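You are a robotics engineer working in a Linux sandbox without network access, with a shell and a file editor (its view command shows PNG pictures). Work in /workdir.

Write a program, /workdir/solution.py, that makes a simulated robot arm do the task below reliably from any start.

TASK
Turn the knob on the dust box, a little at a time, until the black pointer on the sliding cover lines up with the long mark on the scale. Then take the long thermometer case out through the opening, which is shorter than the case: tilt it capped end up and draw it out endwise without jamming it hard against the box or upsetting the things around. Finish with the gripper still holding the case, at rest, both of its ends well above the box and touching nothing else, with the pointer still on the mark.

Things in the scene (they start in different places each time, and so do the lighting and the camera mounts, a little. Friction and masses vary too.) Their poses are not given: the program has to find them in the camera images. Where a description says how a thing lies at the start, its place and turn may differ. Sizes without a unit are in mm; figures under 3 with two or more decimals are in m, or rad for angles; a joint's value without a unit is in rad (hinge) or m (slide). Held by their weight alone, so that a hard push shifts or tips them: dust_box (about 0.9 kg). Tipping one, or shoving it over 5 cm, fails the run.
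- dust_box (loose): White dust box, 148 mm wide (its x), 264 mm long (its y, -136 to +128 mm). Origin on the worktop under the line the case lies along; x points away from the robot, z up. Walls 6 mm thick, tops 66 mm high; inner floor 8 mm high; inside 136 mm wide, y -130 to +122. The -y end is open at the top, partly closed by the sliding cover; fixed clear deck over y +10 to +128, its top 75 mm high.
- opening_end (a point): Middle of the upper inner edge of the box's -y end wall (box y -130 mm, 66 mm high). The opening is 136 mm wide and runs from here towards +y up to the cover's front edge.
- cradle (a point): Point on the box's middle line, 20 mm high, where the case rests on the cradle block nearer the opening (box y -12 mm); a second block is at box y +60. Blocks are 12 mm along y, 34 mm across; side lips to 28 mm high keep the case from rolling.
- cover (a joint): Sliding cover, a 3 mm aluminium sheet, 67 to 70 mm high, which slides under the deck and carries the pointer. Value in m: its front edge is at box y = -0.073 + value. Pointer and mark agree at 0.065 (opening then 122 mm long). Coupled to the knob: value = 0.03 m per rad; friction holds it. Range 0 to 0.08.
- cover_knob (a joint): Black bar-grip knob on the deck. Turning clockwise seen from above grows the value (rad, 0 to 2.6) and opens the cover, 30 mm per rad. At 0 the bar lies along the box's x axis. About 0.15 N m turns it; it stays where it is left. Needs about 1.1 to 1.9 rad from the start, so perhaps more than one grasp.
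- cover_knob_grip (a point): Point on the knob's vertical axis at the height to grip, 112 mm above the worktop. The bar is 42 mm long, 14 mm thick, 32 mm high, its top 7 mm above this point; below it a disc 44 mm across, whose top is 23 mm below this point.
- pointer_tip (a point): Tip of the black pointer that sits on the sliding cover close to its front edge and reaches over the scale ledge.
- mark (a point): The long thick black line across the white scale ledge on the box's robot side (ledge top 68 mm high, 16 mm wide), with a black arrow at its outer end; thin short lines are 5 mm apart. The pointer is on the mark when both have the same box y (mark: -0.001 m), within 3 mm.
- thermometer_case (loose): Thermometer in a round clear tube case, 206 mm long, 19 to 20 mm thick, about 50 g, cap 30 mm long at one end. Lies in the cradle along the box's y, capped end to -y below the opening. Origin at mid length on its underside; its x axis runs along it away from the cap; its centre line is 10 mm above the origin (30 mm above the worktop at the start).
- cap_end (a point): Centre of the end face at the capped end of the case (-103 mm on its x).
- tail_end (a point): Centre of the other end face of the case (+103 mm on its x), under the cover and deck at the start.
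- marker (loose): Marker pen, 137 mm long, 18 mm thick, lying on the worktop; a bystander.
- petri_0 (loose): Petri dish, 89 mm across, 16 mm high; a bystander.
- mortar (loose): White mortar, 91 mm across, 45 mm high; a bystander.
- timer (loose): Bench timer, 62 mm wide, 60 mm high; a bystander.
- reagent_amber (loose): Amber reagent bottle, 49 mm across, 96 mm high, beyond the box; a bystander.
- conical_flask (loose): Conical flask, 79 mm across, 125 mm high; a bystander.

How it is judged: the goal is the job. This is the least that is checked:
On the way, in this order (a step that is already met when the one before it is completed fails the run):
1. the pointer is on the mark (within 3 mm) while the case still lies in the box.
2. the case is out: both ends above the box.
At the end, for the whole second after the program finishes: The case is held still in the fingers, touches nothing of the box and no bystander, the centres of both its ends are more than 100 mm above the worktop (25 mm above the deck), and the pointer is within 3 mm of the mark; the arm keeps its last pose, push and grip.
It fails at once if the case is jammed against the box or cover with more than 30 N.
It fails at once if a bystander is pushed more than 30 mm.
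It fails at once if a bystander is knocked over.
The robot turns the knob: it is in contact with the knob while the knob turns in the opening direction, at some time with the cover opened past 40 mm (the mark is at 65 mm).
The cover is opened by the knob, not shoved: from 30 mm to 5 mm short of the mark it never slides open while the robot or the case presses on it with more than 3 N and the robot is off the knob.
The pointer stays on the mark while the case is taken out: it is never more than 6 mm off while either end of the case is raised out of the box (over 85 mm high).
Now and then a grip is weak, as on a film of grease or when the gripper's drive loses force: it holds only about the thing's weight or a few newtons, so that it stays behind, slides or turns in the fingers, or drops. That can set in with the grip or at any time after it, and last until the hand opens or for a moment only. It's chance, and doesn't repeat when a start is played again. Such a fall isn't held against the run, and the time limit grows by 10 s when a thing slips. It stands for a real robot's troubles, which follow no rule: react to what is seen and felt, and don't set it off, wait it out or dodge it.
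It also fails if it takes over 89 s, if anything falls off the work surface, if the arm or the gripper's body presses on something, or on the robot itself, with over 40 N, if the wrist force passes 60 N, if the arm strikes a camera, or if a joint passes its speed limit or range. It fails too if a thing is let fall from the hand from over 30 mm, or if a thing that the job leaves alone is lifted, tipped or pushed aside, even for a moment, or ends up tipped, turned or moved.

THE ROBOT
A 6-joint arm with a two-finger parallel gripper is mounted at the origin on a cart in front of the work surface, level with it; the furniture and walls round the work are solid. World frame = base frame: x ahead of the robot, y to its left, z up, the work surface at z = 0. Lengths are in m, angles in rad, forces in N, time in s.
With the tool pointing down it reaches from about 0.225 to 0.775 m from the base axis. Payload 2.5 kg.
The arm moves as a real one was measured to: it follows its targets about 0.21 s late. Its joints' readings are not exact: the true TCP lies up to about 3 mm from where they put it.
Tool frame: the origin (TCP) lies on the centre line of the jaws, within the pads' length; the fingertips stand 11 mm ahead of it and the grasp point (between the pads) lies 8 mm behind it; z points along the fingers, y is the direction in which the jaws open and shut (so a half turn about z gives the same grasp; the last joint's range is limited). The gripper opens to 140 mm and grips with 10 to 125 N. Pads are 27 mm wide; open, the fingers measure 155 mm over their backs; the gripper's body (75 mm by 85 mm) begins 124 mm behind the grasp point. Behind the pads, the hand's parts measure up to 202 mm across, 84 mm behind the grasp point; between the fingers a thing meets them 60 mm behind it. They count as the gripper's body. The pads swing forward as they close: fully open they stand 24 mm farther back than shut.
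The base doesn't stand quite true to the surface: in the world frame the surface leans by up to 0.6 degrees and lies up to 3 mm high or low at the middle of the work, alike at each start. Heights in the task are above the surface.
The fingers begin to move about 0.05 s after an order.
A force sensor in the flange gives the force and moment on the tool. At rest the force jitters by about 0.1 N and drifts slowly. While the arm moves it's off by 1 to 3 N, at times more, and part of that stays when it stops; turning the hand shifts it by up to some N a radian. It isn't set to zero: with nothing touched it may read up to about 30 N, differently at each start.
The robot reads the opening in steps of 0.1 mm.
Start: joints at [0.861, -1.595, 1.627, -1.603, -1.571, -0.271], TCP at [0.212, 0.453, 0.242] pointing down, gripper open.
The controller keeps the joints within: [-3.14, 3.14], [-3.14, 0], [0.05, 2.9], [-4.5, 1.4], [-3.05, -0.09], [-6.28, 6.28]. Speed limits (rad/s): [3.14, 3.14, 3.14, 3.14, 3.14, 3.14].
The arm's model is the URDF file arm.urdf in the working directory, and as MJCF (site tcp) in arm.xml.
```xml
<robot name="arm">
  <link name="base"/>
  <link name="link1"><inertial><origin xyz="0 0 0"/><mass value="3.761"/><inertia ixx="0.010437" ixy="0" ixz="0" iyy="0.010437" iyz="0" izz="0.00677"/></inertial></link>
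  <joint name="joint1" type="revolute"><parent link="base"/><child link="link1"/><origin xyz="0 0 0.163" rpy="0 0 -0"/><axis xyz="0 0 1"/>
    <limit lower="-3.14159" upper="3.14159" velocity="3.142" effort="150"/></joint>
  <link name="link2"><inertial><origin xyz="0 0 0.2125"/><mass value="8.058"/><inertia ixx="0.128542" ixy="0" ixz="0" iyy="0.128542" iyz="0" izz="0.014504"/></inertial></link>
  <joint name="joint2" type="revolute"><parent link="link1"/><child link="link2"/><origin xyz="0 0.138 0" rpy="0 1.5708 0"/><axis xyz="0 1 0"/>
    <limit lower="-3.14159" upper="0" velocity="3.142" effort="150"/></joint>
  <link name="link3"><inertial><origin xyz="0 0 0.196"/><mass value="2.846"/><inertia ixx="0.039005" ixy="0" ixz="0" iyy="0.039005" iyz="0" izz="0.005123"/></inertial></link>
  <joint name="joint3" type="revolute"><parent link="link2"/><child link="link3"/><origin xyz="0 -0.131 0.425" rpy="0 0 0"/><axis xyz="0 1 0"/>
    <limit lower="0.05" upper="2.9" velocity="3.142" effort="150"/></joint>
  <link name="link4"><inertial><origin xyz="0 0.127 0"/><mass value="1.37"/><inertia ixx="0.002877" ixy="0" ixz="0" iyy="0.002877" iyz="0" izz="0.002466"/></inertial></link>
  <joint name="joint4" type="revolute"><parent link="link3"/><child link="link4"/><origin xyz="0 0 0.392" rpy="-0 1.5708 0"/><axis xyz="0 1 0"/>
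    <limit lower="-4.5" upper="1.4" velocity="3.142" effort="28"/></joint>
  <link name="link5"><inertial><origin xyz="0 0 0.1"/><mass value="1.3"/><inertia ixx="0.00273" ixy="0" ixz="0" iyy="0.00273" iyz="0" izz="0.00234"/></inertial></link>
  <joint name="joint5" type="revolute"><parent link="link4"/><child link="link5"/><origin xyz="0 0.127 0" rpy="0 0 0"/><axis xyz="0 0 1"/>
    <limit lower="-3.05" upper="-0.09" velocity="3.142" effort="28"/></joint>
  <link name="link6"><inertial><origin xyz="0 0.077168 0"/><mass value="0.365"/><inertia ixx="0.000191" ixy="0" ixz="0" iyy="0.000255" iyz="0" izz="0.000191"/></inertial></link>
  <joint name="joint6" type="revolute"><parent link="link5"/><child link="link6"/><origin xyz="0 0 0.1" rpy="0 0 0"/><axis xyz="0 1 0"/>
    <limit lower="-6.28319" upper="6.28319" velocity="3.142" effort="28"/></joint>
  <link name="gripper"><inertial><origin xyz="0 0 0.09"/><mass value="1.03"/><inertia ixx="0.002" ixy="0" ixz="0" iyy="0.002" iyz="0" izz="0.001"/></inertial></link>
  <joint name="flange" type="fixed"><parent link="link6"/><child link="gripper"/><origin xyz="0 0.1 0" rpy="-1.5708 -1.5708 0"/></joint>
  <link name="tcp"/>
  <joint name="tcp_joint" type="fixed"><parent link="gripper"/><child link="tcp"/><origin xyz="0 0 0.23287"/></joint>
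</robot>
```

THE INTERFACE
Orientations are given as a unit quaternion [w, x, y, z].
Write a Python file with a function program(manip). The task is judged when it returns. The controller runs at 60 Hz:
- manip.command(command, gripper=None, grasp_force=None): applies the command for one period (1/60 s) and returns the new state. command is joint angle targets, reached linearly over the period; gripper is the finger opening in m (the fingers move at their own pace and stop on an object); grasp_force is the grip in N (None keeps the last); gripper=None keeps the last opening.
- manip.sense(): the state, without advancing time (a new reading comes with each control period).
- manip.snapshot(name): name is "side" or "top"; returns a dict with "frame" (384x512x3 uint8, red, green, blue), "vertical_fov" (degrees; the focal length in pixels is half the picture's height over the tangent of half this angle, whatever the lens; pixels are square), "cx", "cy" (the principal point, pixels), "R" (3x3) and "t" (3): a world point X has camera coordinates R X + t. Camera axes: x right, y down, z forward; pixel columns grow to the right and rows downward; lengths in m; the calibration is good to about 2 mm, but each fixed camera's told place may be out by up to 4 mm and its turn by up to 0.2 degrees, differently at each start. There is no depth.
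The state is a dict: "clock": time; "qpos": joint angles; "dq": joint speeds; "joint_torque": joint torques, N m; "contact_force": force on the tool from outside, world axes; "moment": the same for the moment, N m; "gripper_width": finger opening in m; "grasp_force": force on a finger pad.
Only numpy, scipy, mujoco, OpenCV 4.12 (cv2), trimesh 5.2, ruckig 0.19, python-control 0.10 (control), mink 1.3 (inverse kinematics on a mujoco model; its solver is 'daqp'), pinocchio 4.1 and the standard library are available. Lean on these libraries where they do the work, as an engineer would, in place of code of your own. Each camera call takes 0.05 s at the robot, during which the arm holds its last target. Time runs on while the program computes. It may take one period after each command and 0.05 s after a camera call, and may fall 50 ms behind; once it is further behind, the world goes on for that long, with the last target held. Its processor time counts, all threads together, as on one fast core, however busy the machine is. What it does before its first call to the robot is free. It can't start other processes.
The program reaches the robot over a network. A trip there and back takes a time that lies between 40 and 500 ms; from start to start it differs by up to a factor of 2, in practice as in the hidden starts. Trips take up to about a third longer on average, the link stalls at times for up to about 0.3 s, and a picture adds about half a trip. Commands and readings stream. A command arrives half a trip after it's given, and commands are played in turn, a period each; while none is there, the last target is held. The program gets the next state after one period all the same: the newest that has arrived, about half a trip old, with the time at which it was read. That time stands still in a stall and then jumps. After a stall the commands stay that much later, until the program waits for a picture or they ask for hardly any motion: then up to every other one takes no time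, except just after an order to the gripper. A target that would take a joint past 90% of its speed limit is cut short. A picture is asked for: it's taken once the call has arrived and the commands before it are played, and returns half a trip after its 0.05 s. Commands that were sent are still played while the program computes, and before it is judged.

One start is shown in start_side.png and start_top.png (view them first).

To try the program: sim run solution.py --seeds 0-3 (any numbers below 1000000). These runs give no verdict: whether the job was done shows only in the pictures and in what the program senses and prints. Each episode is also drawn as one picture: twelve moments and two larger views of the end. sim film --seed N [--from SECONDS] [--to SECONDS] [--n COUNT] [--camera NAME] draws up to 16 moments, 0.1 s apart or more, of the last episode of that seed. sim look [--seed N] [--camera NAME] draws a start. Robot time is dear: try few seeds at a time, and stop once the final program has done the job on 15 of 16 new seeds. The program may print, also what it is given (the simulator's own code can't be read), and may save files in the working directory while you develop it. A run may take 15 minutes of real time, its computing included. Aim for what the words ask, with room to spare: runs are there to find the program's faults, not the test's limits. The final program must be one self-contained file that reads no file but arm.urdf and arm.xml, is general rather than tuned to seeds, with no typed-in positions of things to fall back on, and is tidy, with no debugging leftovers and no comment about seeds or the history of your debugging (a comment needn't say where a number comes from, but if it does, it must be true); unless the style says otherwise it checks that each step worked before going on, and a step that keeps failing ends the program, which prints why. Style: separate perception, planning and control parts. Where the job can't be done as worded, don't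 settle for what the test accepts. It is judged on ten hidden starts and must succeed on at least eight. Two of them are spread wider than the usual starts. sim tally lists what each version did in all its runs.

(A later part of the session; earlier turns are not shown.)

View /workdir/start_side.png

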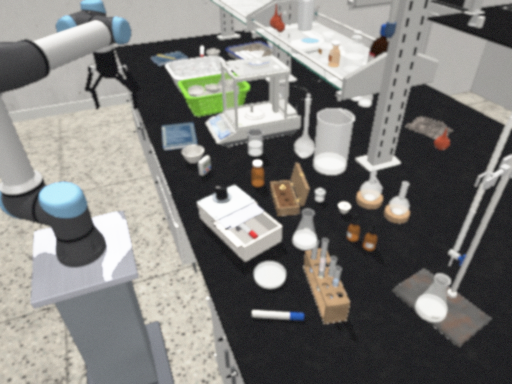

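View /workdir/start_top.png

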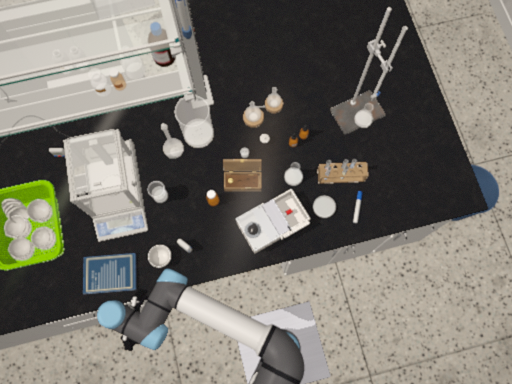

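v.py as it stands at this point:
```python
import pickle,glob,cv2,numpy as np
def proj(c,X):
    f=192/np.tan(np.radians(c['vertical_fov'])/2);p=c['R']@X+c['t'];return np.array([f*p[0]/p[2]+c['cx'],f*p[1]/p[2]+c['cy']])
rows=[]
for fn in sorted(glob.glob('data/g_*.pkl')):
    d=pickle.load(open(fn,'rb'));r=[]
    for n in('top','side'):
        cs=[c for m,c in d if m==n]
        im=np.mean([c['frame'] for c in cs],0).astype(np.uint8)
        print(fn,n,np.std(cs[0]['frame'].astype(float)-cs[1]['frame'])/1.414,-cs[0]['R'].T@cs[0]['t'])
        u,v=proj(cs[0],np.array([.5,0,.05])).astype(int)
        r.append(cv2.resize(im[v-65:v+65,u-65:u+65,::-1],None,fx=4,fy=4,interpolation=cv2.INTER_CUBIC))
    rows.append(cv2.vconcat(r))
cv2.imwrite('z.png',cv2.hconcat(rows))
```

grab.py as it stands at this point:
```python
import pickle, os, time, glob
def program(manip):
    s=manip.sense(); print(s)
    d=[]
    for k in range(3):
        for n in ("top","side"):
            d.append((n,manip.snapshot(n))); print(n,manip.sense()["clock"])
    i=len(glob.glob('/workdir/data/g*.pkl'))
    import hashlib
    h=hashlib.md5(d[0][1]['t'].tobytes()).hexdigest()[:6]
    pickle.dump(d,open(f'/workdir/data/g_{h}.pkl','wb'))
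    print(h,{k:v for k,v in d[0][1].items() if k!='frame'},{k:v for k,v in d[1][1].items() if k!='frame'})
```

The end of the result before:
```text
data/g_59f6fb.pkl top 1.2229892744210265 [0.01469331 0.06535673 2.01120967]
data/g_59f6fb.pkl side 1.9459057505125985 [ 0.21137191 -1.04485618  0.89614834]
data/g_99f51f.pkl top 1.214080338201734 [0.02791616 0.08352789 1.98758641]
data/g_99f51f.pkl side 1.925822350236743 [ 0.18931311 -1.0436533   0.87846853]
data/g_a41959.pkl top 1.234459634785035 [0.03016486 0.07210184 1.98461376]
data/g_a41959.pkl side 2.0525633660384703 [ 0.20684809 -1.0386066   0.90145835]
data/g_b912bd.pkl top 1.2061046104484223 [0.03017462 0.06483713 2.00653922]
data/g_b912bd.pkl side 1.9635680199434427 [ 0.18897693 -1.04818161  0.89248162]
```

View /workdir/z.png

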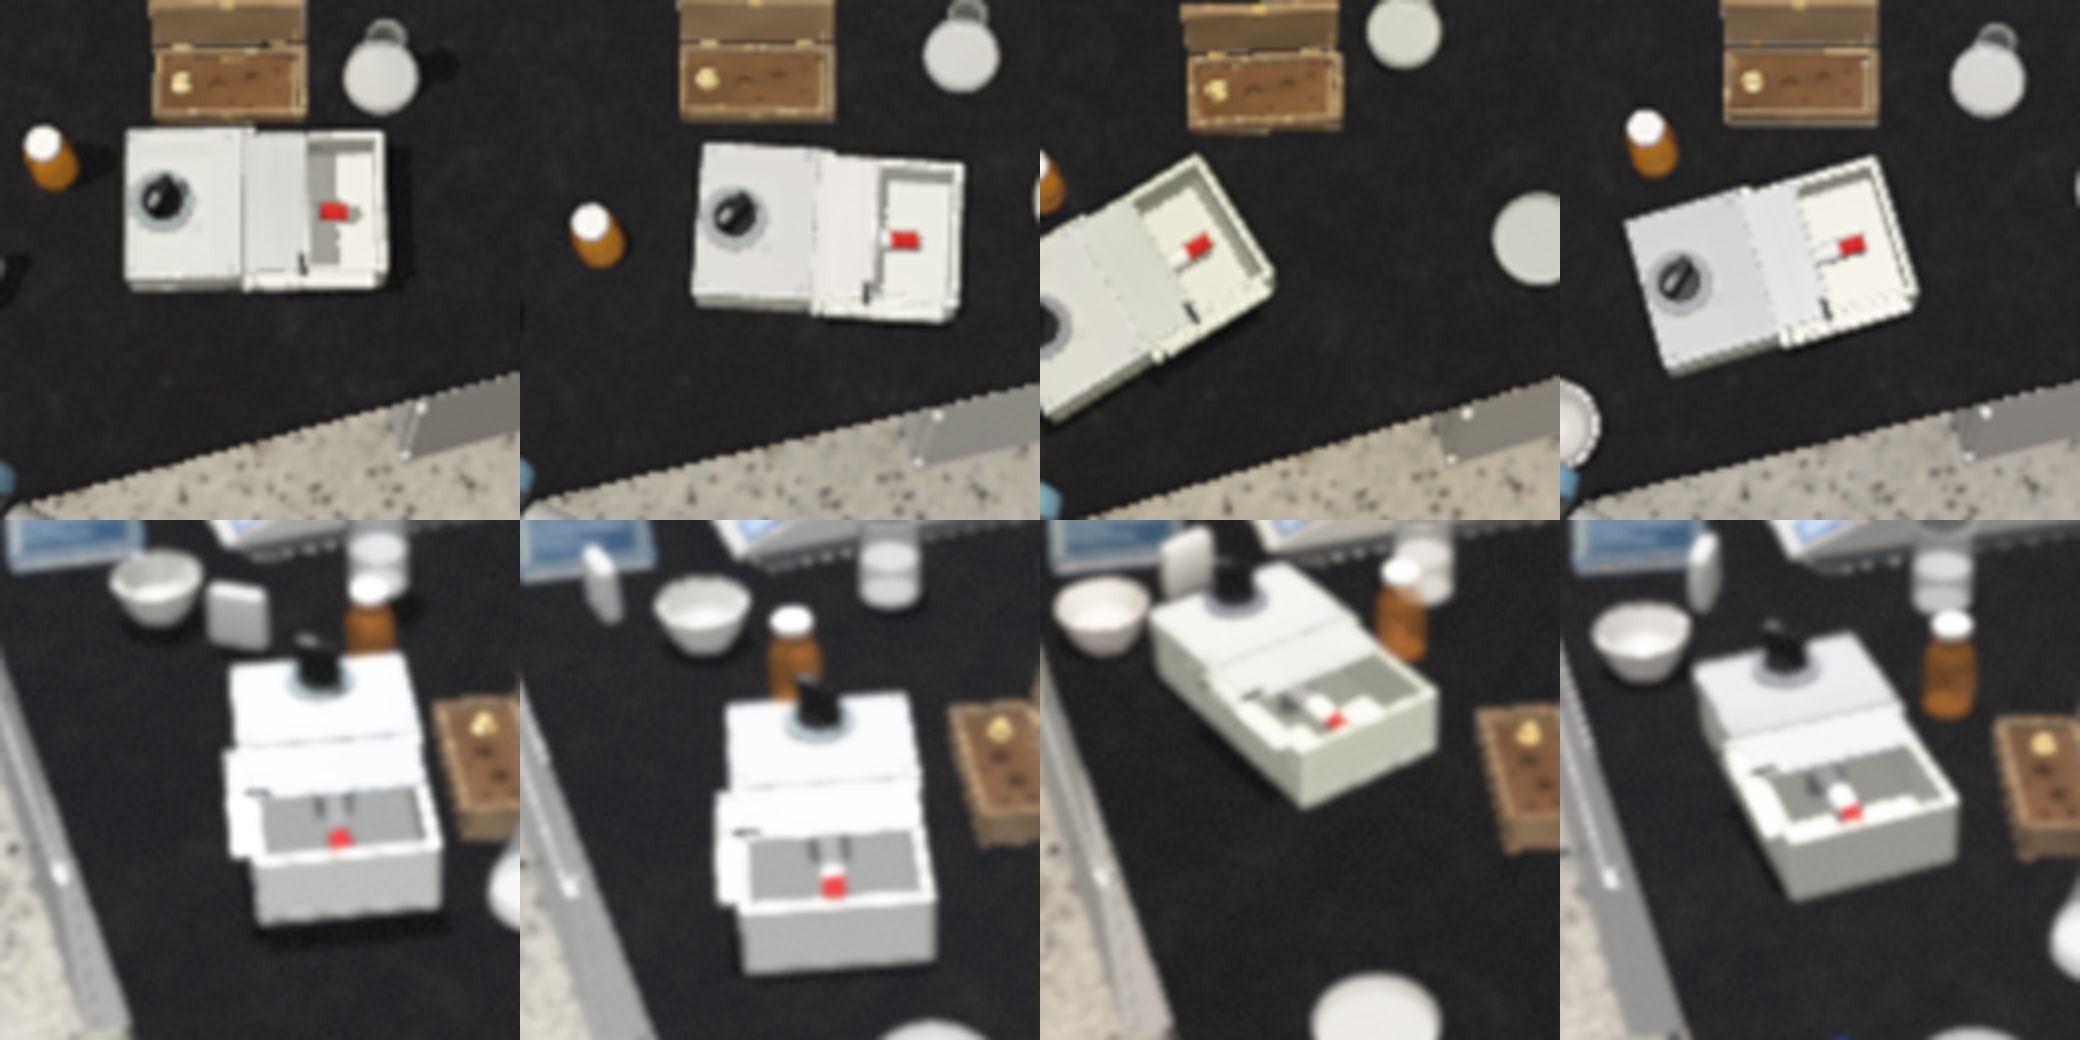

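```bash
cd /workdir; for s in $(seq 4 19); do sim look --seed $s --camera top >/dev/null; cp pics/look_$s*.png data/ 2>/dev/null; done; ls pics data; python -c "
import cv2,glob
f=sorted(glob.glob('data/look_*'))
im=[cv2.resize(cv2.imread(x)[130:310,140:380],None,fx=2,fy=2,interpolation=cv2.INTER_CUBIC) for x in f][:16]
cv2.imwrite('z.png',cv2.vconcat([cv2.hconcat(im[i:i+4]) for i in range(0,16,4)]))"
```

View /workdir/z.png

```text
data:
g_59f6fb.pkl
g_99f51f.pkl
g_a41959.pkl
g_b912bd.pkl

pics:
look_1.png
look_10.png
look_11.png
look_12.png
look_13.png
look_14.png
look_15.png
look_16.png
look_17.png
look_2.png
look_3.png
look_4.png
look_5.png
look_6.png
look_7.png
look_8.png
look_9.png
Traceback (most recent call last):
  File "<string>", line 5, in <module>
    cv2.imwrite('z.png',cv2.vconcat([cv2.hconcat(im[i:i+4]) for i in range(0,16,4)]))
    ~~~~~~~~~~~^^^^^^^^^^^^^^^^^^^^^^^^^^^^^^^^^^^^^^^^^^^^^^^^^^^^^^^^^^^^^^^^^^^^^^
cv2.error: OpenCV(4.12.0) /io/opencv/modules/imgcodecs/src/loadsave.cpp:1146: error: (-215:Assertion failed) !_img.empty() in function 'imwrite'
```

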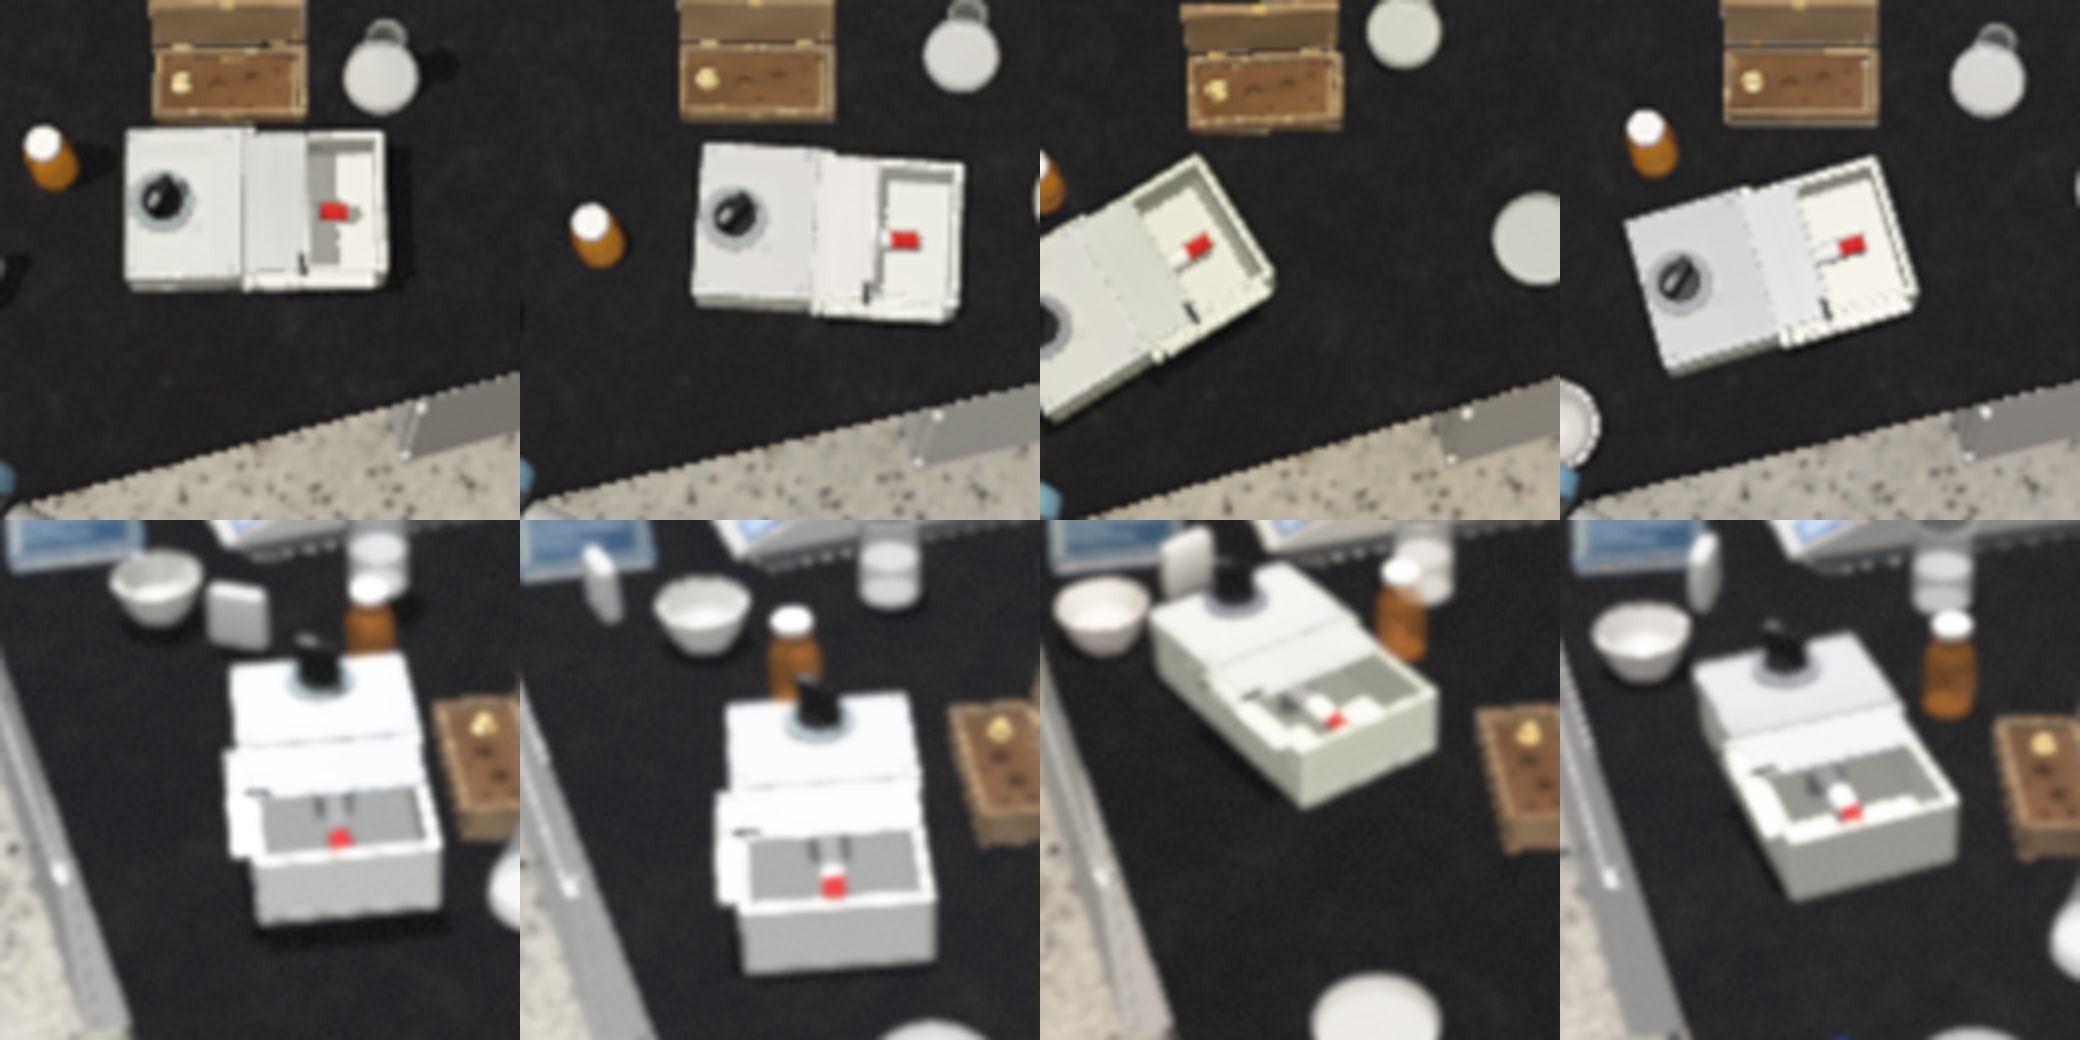

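```bash
cd /workdir; python -c "
import cv2,glob
im=[cv2.resize(cv2.imread(f'pics/look_{i}.png')[130:310,140:380],None,fx=2,fy=2,interpolation=cv2.INTER_CUBIC) for i in range(2,18)]
cv2.imwrite('z.png',cv2.vconcat([cv2.hconcat(im[i:i+4]) for i in range(0,16,4)]))"
```

View /workdir/z.png

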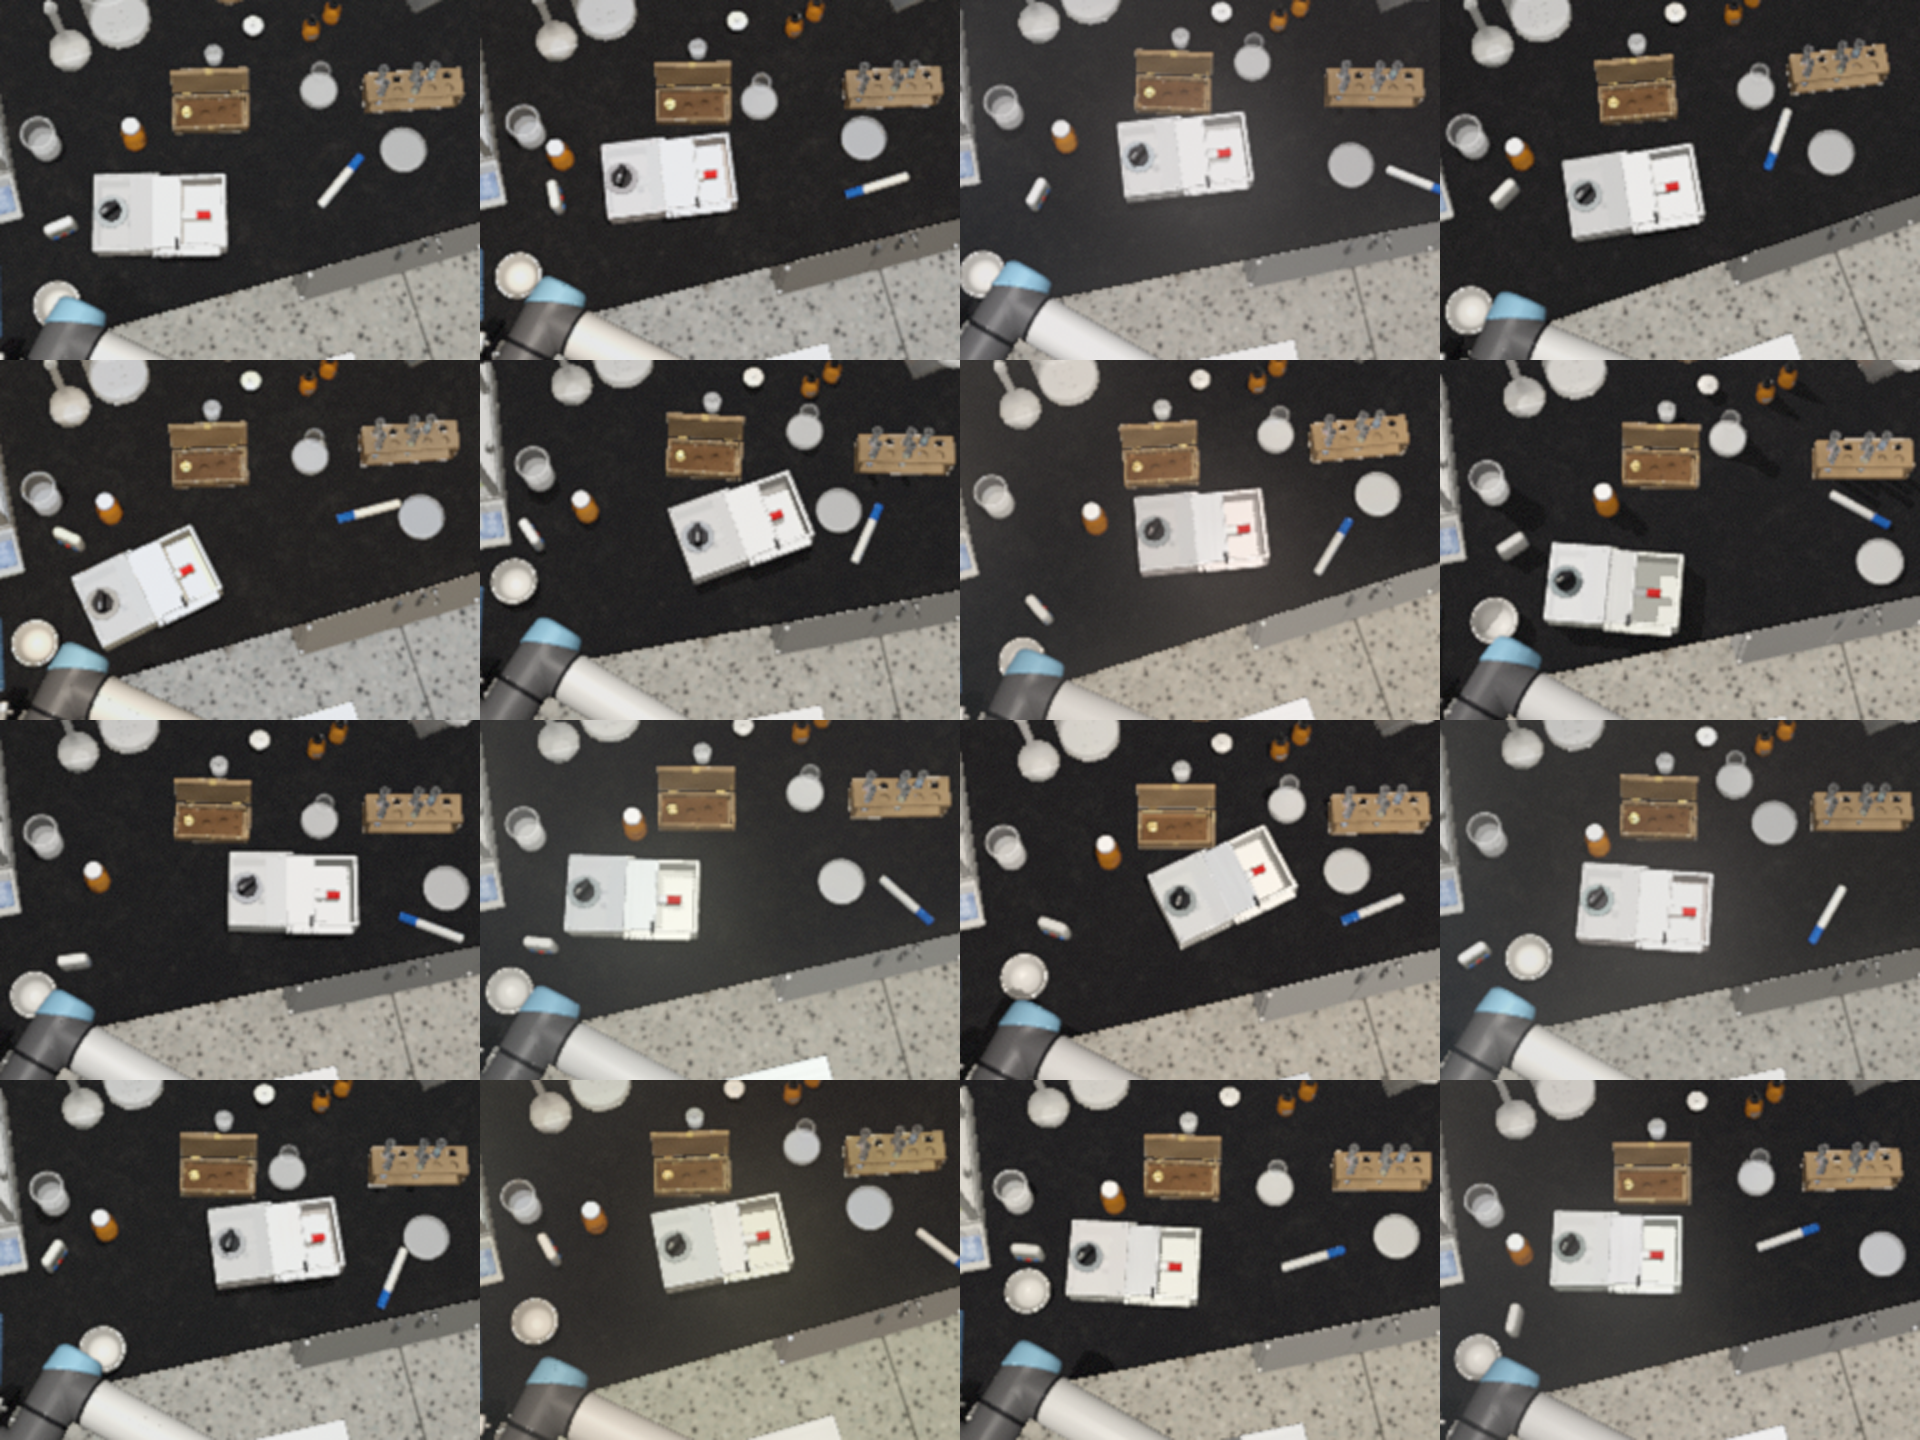

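```bash
cd /workdir; cat > per.py <<'E'
import numpy as np, cv2, pickle, glob, itertools, time
from scipy.optimize import least_squares
from scipy.ndimage import map_coordinates
def rot_z(a):
    c,s=np.cos(a),np.sin(a); return np.array([[c,-s,0],[s,c,0],[0,0,1.]])
class View:
    def __init__(s,shot):
        s.rgb=shot['frame'].astype(np.float32); s.grey=s.rgb.min(2)
        s.f=s.rgb.shape[0]/2/np.tan(np.radians(shot['vertical_fov'])/2)
        s.c=np.array([shot['cx'],shot['cy']]); s.R=np.array(shot['R']); s.t=np.array(shot['t'])
    def project(s,X):
        p=X@s.R.T+s.t; return s.f*p[...,:2]/p[...,2:]+s.c
    def sample(s,im,uv):
        uv=uv.astype(np.float32); return cv2.remap(im,uv[...,0],uv[...,1],cv2.INTER_LINEAR,borderMode=cv2.BORDER_REPLICATE)
def W(p,X): return np.asarray(X)@rot_z(p[2]).T+[p[0],p[1],0]
def coarse(v):
    st=.005
    xs=np.arange(.15,.95,st); ys=np.arange(-.6,.6,st)
    G=np.stack([*np.meshgrid(xs,ys,indexing='ij'),np.full((len(xs),len(ys)),.068)],-1)
    im=np.clip((v.sample(v.grey,v.project(G))-70)/90,0,1)
    k=np.arange(-36,37)*st; T=np.stack([*np.meshgrid(k,k,indexing='ij'),np.zeros((73,73))],-1)
    best=(-1,)
    for a in np.radians(np.arange(-60,61,4)):
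        b=T@rot_z(a); d=np.maximum(abs(b[...,0]+.004)-.078,abs(b[...,1]+.004)-.132)
        ins=d<0; out=(d>0)&(d<.02)
        t=(ins/ins.sum()-.7*out/out.sum()).astype(np.float32)
        _,m,_,(j,i)=cv2.minMaxLoc(cv2.matchTemplate(im,t,cv2.TM_CCORR))
        if m>best[0]: best=(m,xs[i+36],ys[j+36],a)
    return np.array(best[1:]),best[0]
SOL=[((-.074,.074),(-.136,.128),(0,.066)),((-.074,.074),(.010,.128),(.066,.075)),((-.090,-.074),(-.125,.02),(.065,.068))]
def outline(v,p,SOL=SOL):
    cs=[np.array(list(itertools.product(*s))) for s in SOL]
    uv=[v.project(W(p,c)).astype(np.float32) for c in cs]
    hs=[cv2.convexHull(u,returnPoints=False)[:,0] for u in uv]
    P=[];N=[]
    for k,(c,u,h) in enumerate(zip(cs,uv,hs)):
        for a,b in zip(h,np.roll(h,-1)):
            d=u[b]-u[a];L=np.linalg.norm(d);n=np.array([d[1],-d[0]])/L
            for s in np.arange(2,L-2,1.)/L:
                q=u[a]+s*d
                if all(cv2.pointPolygonTest(uv[m][hs[m]],(float(q[0]),float(q[1])),True)<-.3 for m in range(len(cs)) if m!=k):
                    P.append(c[a]+s*(c[b]-c[a]));N.append(n)
    return np.array(P),np.array(N)
def edges(v,p,r,SOL=SOL):
    P,N=outline(v,p,SOL);u=v.project(W(p,P))
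    s=np.arange(-r-2,r+2.01,.25)
    pr=v.sample(v.grey,u[:,None]+s[None,:,None]*N[:,None])
    g=pr[:,:-16]-pr[:,16:]
    gg=pr[:,6:-10]-pr[:,10:-6]
    i=(gg*(pr[:,16:]<100)).argmax(1); idx=i[:,None]+np.arange(17); w=np.take_along_axis(pr,idx,1)
    hi,lo=w[:,0],w[:,-1]; ok=(hi-lo>50)&(lo<100)
    fr=(w-lo[:,None])/np.maximum(hi-lo,1)[:,None]
    e=s[i]+.25*(fr.sum(1)-.5)
    return P[ok],N[ok],(u+e[:,None]*N)[ok]
def fit(v,p,SOL=SOL):
    b=0
    for r in(5,2.5,1.5):
        P,N,U=edges(v,p,r,SOL)
        f=lambda x:((U-v.project(W(x,P)))*N).sum(1)-x[3]
        o=least_squares(f,[*p,b],loss='cauchy',f_scale=.4,x_scale=[.004,.004,.03,1]);p=o.x[:3];b=o.x[3]
    return p,b,P,N,U,o.fun
def load(pat='data/g_*.pkl'):
    for fn in sorted(glob.glob(pat)):
        d=pickle.load(open(fn,'rb'));yield fn,View(d[0][1]),View(d[1][1])
if __name__=='__main__':
  rows=[]
  for fn,t,s in load():
    t0=time.time();p,m=coarse(t);print(fn,p,m,time.time()-t0);r=[]
    for v in(t,s):
        q,b,P,N,U,e=fit(v,p);print(q.round(4),round(b,2),len(P),np.median(abs(e)).round(2),time.time()-t0)
        xs=np.arange(.12,-.12,-.0006);ys=np.arange(.16,-.16,-.0006)
        G=np.stack([*np.meshgrid(xs,ys,indexing='ij'),np.full((len(xs),len(ys)),.068)],-1)
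        uv=v.project(W(q,G)).astype(np.float32)
        im=cv2.remap(v.rgb,uv[...,0],uv[...,1],cv2.INTER_CUBIC).clip(0,255).astype(np.uint8)[...,::-1].copy()
        C=-v.R.T@v.t;X=W(q,P);X=C+(X-C)*((.068-C[2])/(X[:,2]-C[2]))[:,None];B=(X-[q[0],q[1],0])@rot_z(q[2])
        for x,y,_ in B: cv2.circle(im,(int((.16-y)/.0006),int((.12-x)/.0006)),1,(0,255,0),-1)
        for y in np.arange(-.14,.15,.02): cv2.line(im,(int((.16-y)/.0006),390 if abs(y)>.001 else 370),(int((.16-y)/.0006),400),(0,255,255))
        r.append(im)
    rows.append(cv2.hconcat(r))
  cv2.imwrite('z.png',cv2.vconcat(rows))
E
python per.py
```

View /workdir/z.png

```text
data/g_59f6fb.pkl [ 0.565      -0.005      -0.27925268] 0.7707327008247375 0.04585075378417969
[ 0.5646 -0.0053 -0.2517] 0.77 112 0.15 0.11817145347595215
[ 5.620e-01 -1.000e-04 -2.644e-01] 0.76 156 0.19 0.21516823768615723
data/g_99f51f.pkl [ 0.525      -0.05       -0.34906585] 0.7906509041786194 0.0304105281829834
[ 0.5268 -0.0514 -0.3048] 0.66 147 0.15 0.0726163387298584
[ 0.5212 -0.0505 -0.2974] 0.54 149 0.14 0.1772623062133789
data/g_a41959.pkl [0.535      0.185      0.20943951] 0.7892420291900635 0.0267486572265625
[0.536  0.1855 0.254 ] 0.62 149 0.11 0.06539082527160645
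[0.5408 0.1782 0.2578] 0.56 153 0.14 0.13499712944030762
data/g_b912bd.pkl [0.515 0.055 0.   ] 0.8021275997161865 0.03366732597351074
[0.5149 0.0541 0.0362] 0.62 146 0.15 0.08785438537597656
[0.5176 0.0547 0.0288] 0.2 171 0.18 0.20496153831481934
```

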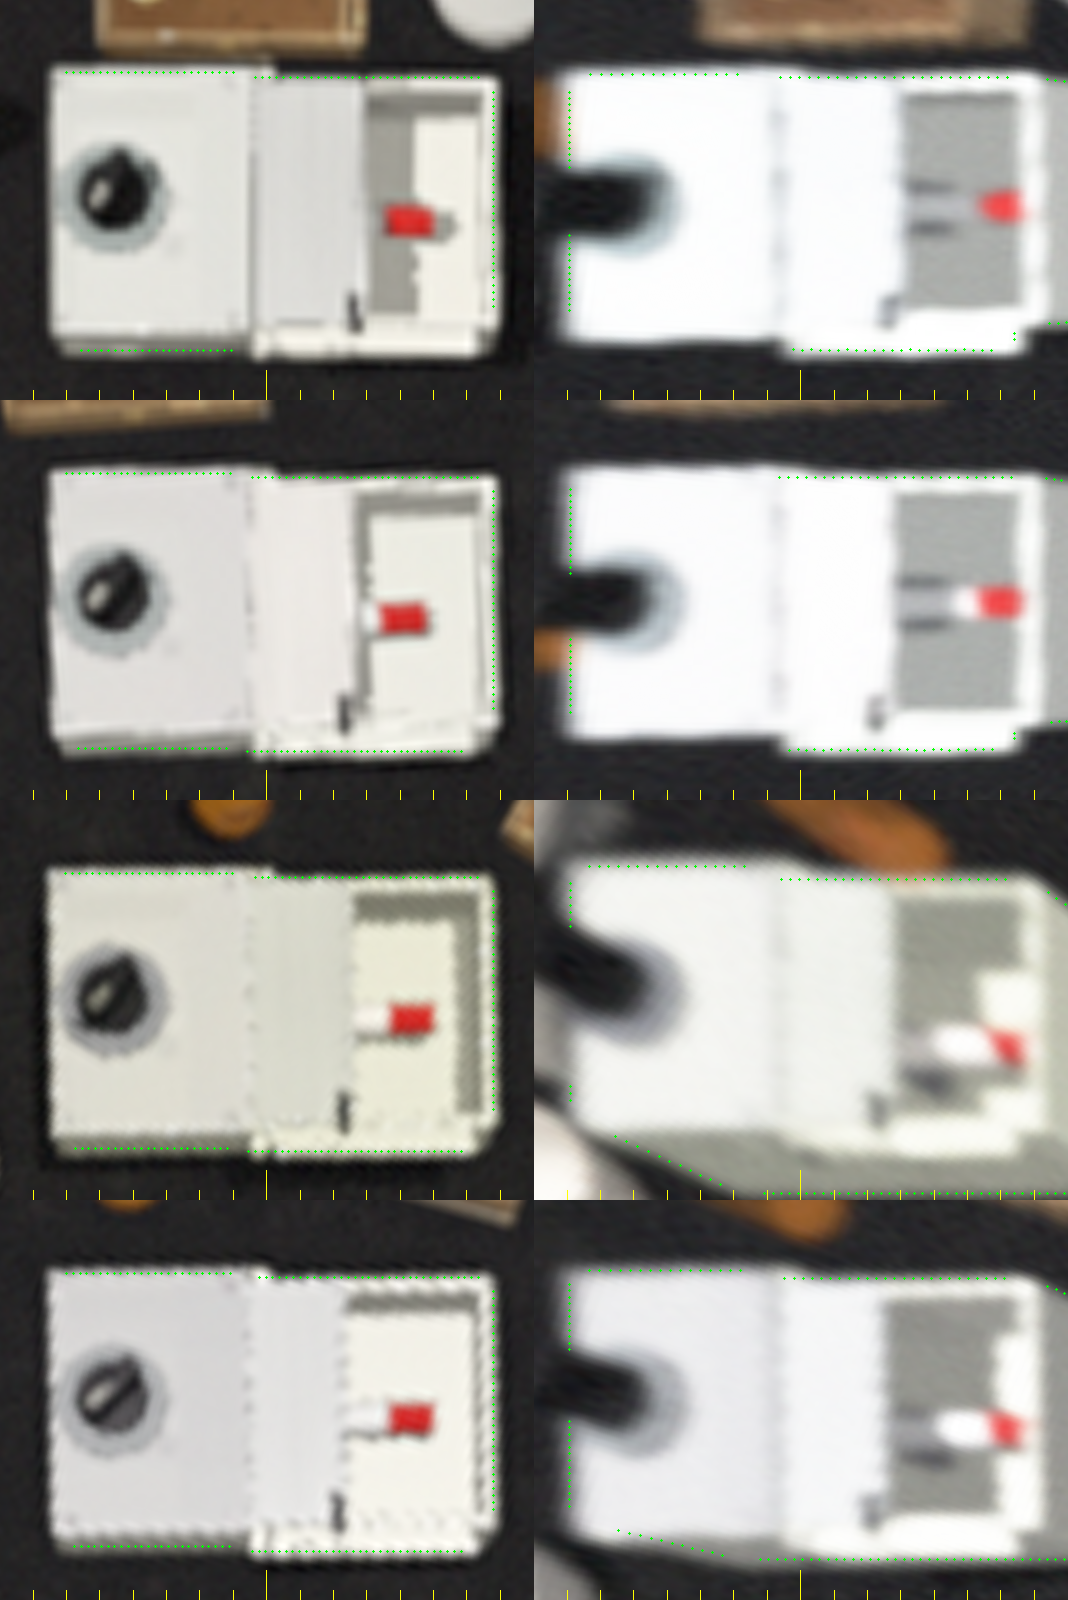

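```bash
cd /workdir; cat > grab.py <<'E'
import pickle, hashlib
def program(manip):
    d=[(n,manip.snapshot(n)) for n in ("top","side")]
    h=hashlib.md5(d[0][1]['t'].tobytes()).hexdigest()[:6]
    pickle.dump(d,open(f'/workdir/data/g_{h}.pkl','wb')); print(h)
E
sim run grab.py --seeds 6-11 | grep -v peaks
python - <<'E'
s=open('per.py').read()
s=s.replace("s.grey=s.rgb.min(2)","s.grey=s.rgb.min(2); s.lin=((s.rgb/255)**2.2).min(2)")
s=s.replace("    hi,lo=w[:,0],w[:,-1]; ok=(hi-lo>50)&(lo<100)\n","    hi,lo=w[:,0],w[:,-1]; ok=(hi-lo>50)&(lo<100)\n    w=np.take_along_axis(v.sample(v.lin,u[:,None]+s[None,:,None]*N[:,None]),idx,1);hi,lo=w[:,0],w[:,-1]\n").replace("np.maximum(hi-lo,1)","np.maximum(hi-lo,.001)")
s=s.replace("SOL=[((-.074,.074),(-.136,.128),(0,.066)),((-.074,.074),(.010,.128),(.066,.075)),((-.090,-.074),(-.125,.02),(.065,.068))]","SOL=[((-.074,.074),(-.136,.010),(0,.066)),((-.074,.074),(.010,.128),(0,.075)),((-.090,-.074),(-.127,.010),(.065,.068))]")
open('per.py','w').write(s)
E
cat > res.py <<'E'
from per import *
import collections
D=collections.defaultdict(list);acc={0:[],1:[]}
for fn,t,s in load():
    p,m=coarse(t);o=[]
    for k,v in enumerate((t,s)):
        q,b,P,N,U,e=fit(v,p);o.append(q)
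        for X,r in zip(P,e+b):
            key=(k,)+tuple(int(round(x*1000)) if abs(x*1000-round(x*1000))<1e-6 else None for x in X);D[key].append(r)
        xs=np.arange(.12,-.12,-.0003);ys=np.arange(.16,-.16,-.0003)
        G=np.stack([*np.meshgrid(xs,ys,indexing='ij'),np.full((len(xs),len(ys)),.070)],-1)
        uv=v.project(W(q,G)).astype(np.float32)
        acc[k].append(cv2.remap(v.rgb,uv[...,0],uv[...,1],cv2.INTER_CUBIC))
        o.append(b)
    print(fn,m.__round__(2),o[0].round(4),((o[2]-o[0])*1000).round(1),round(o[1],2),round(o[3],2))
for k,r in D.items():
    if len(r)>20: print(k,len(r),np.median(r).round(2),np.std(r).round(2))
ims=[np.mean(acc[k],0).clip(0,255).astype(np.uint8)[...,::-1].copy() for k in(0,1)]
for im in ims:
    for y in np.arange(-.14,.15,.01): cv2.line(im,(int((.16-y)/.0003),780 if abs(y)>.001 else 750),(int((.16-y)/.0003),800),(0,255,255))
    for x in np.arange(-.1,.11,.01): cv2.line(im,(0,int((.12-x)/.0003)),(20 if abs(x)>.001 else 50,int((.12-x)/.0003)),(0,255,255))
cv2.imwrite('z.png',cv2.vconcat(ims))
E
python res.py
```

View /workdir/z.png

```text
seed 6: ran (1.78 s)
  printed:
    9120c1
seed 7: ran (2.14 s)
  printed:
    b04ef7
seed 8: ran (1.95 s)
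  printed:
    c07830
seed 9: ran (1.8 s)
  printed:
    3803f3
seed 10: ran (2.02 s)
  printed:
    8b11de
seed 11: ran (1.84 s)
  printed:
    a61274
6 run
data/g_3803f3.pkl 0.79 [ 0.5432 -0.0659  0.1536] [-10.9   4.6   7.1] 0.25 0.12
data/g_59f6fb.pkl 0.77 [ 0.5661 -0.0065 -0.2454] [ -4.4   6.9 -15.5] 0.27 0.41
data/g_8b11de.pkl 0.79 [ 0.5371 -0.0515 -0.2176] [-2.7  4.8 10.9] 0.34 0.11
data/g_9120c1.pkl 0.77 [ 0.5655 -0.0163 -0.0755] [  1.4   6.2 -21.4] 0.41 0.19
data/g_99f51f.pkl 0.79 [ 0.5268 -0.052  -0.301 ] [-4.5  1.4 -6. ] 0.39 0.22
data/g_a41959.pkl 0.79 [0.5363 0.1851 0.2589] [ 4.6 -6.9 -0.1] 0.4 0.2
data/g_a61274.pkl 0.79 [ 0.4597  0.1261 -0.2976] [ 8.4  7.9 -1.6] 0.2 0.37
data/g_b04ef7.pkl 0.81 [ 0.5246  0.0538 -0.1731] [-8.3  2.6  9.1] 0.38 0.27
data/g_b912bd.pkl 0.8 [0.515  0.0539 0.0402] [ 2.6  0.6 -9.7] 0.39 -0.16
data/g_c07830.pkl 0.8 [0.4842 0.176  0.1615] [ 2.6 -3.3 -3.2] 0.37 0.14
(0, 74, None, 66) 317 0.25 0.52
(0, None, -136, 66) 284 0.35 0.22
(0, -74, None, 0) 249 -0.05 1.05
(0, None, 128, 0) 30 0.11 0.16
(0, 74, None, 75) 254 0.39 0.12
(0, -90, None, 65) 215 0.42 0.14
(1, 74, -136, None) 105 -0.06 0.24
(1, None, -136, 0) 393 0.14 0.2
(1, -74, None, 0) 223 0.09 0.64
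(1, 74, None, 66) 226 0.23 0.28
(1, -74, 128, None) 90 0.47 0.76
(1, None, 128, 75) 205 -0.1 0.24
(1, 74, None, 75) 148 0.52 0.4
(0, None, 128, 75) 286 0.34 0.21
(1, -74, -136, None) 36 0.05 0.2
(1, -74, None, 75) 29 2.09 0.14
(1, -90, None, 68) 65 0.61 0.16
(1, -90, None, 65) 67 0.46 0.23
(0, None, -136, 0) 32 0.06 0.13
(1, 74, None, 0) 22 0.36 0.13
```

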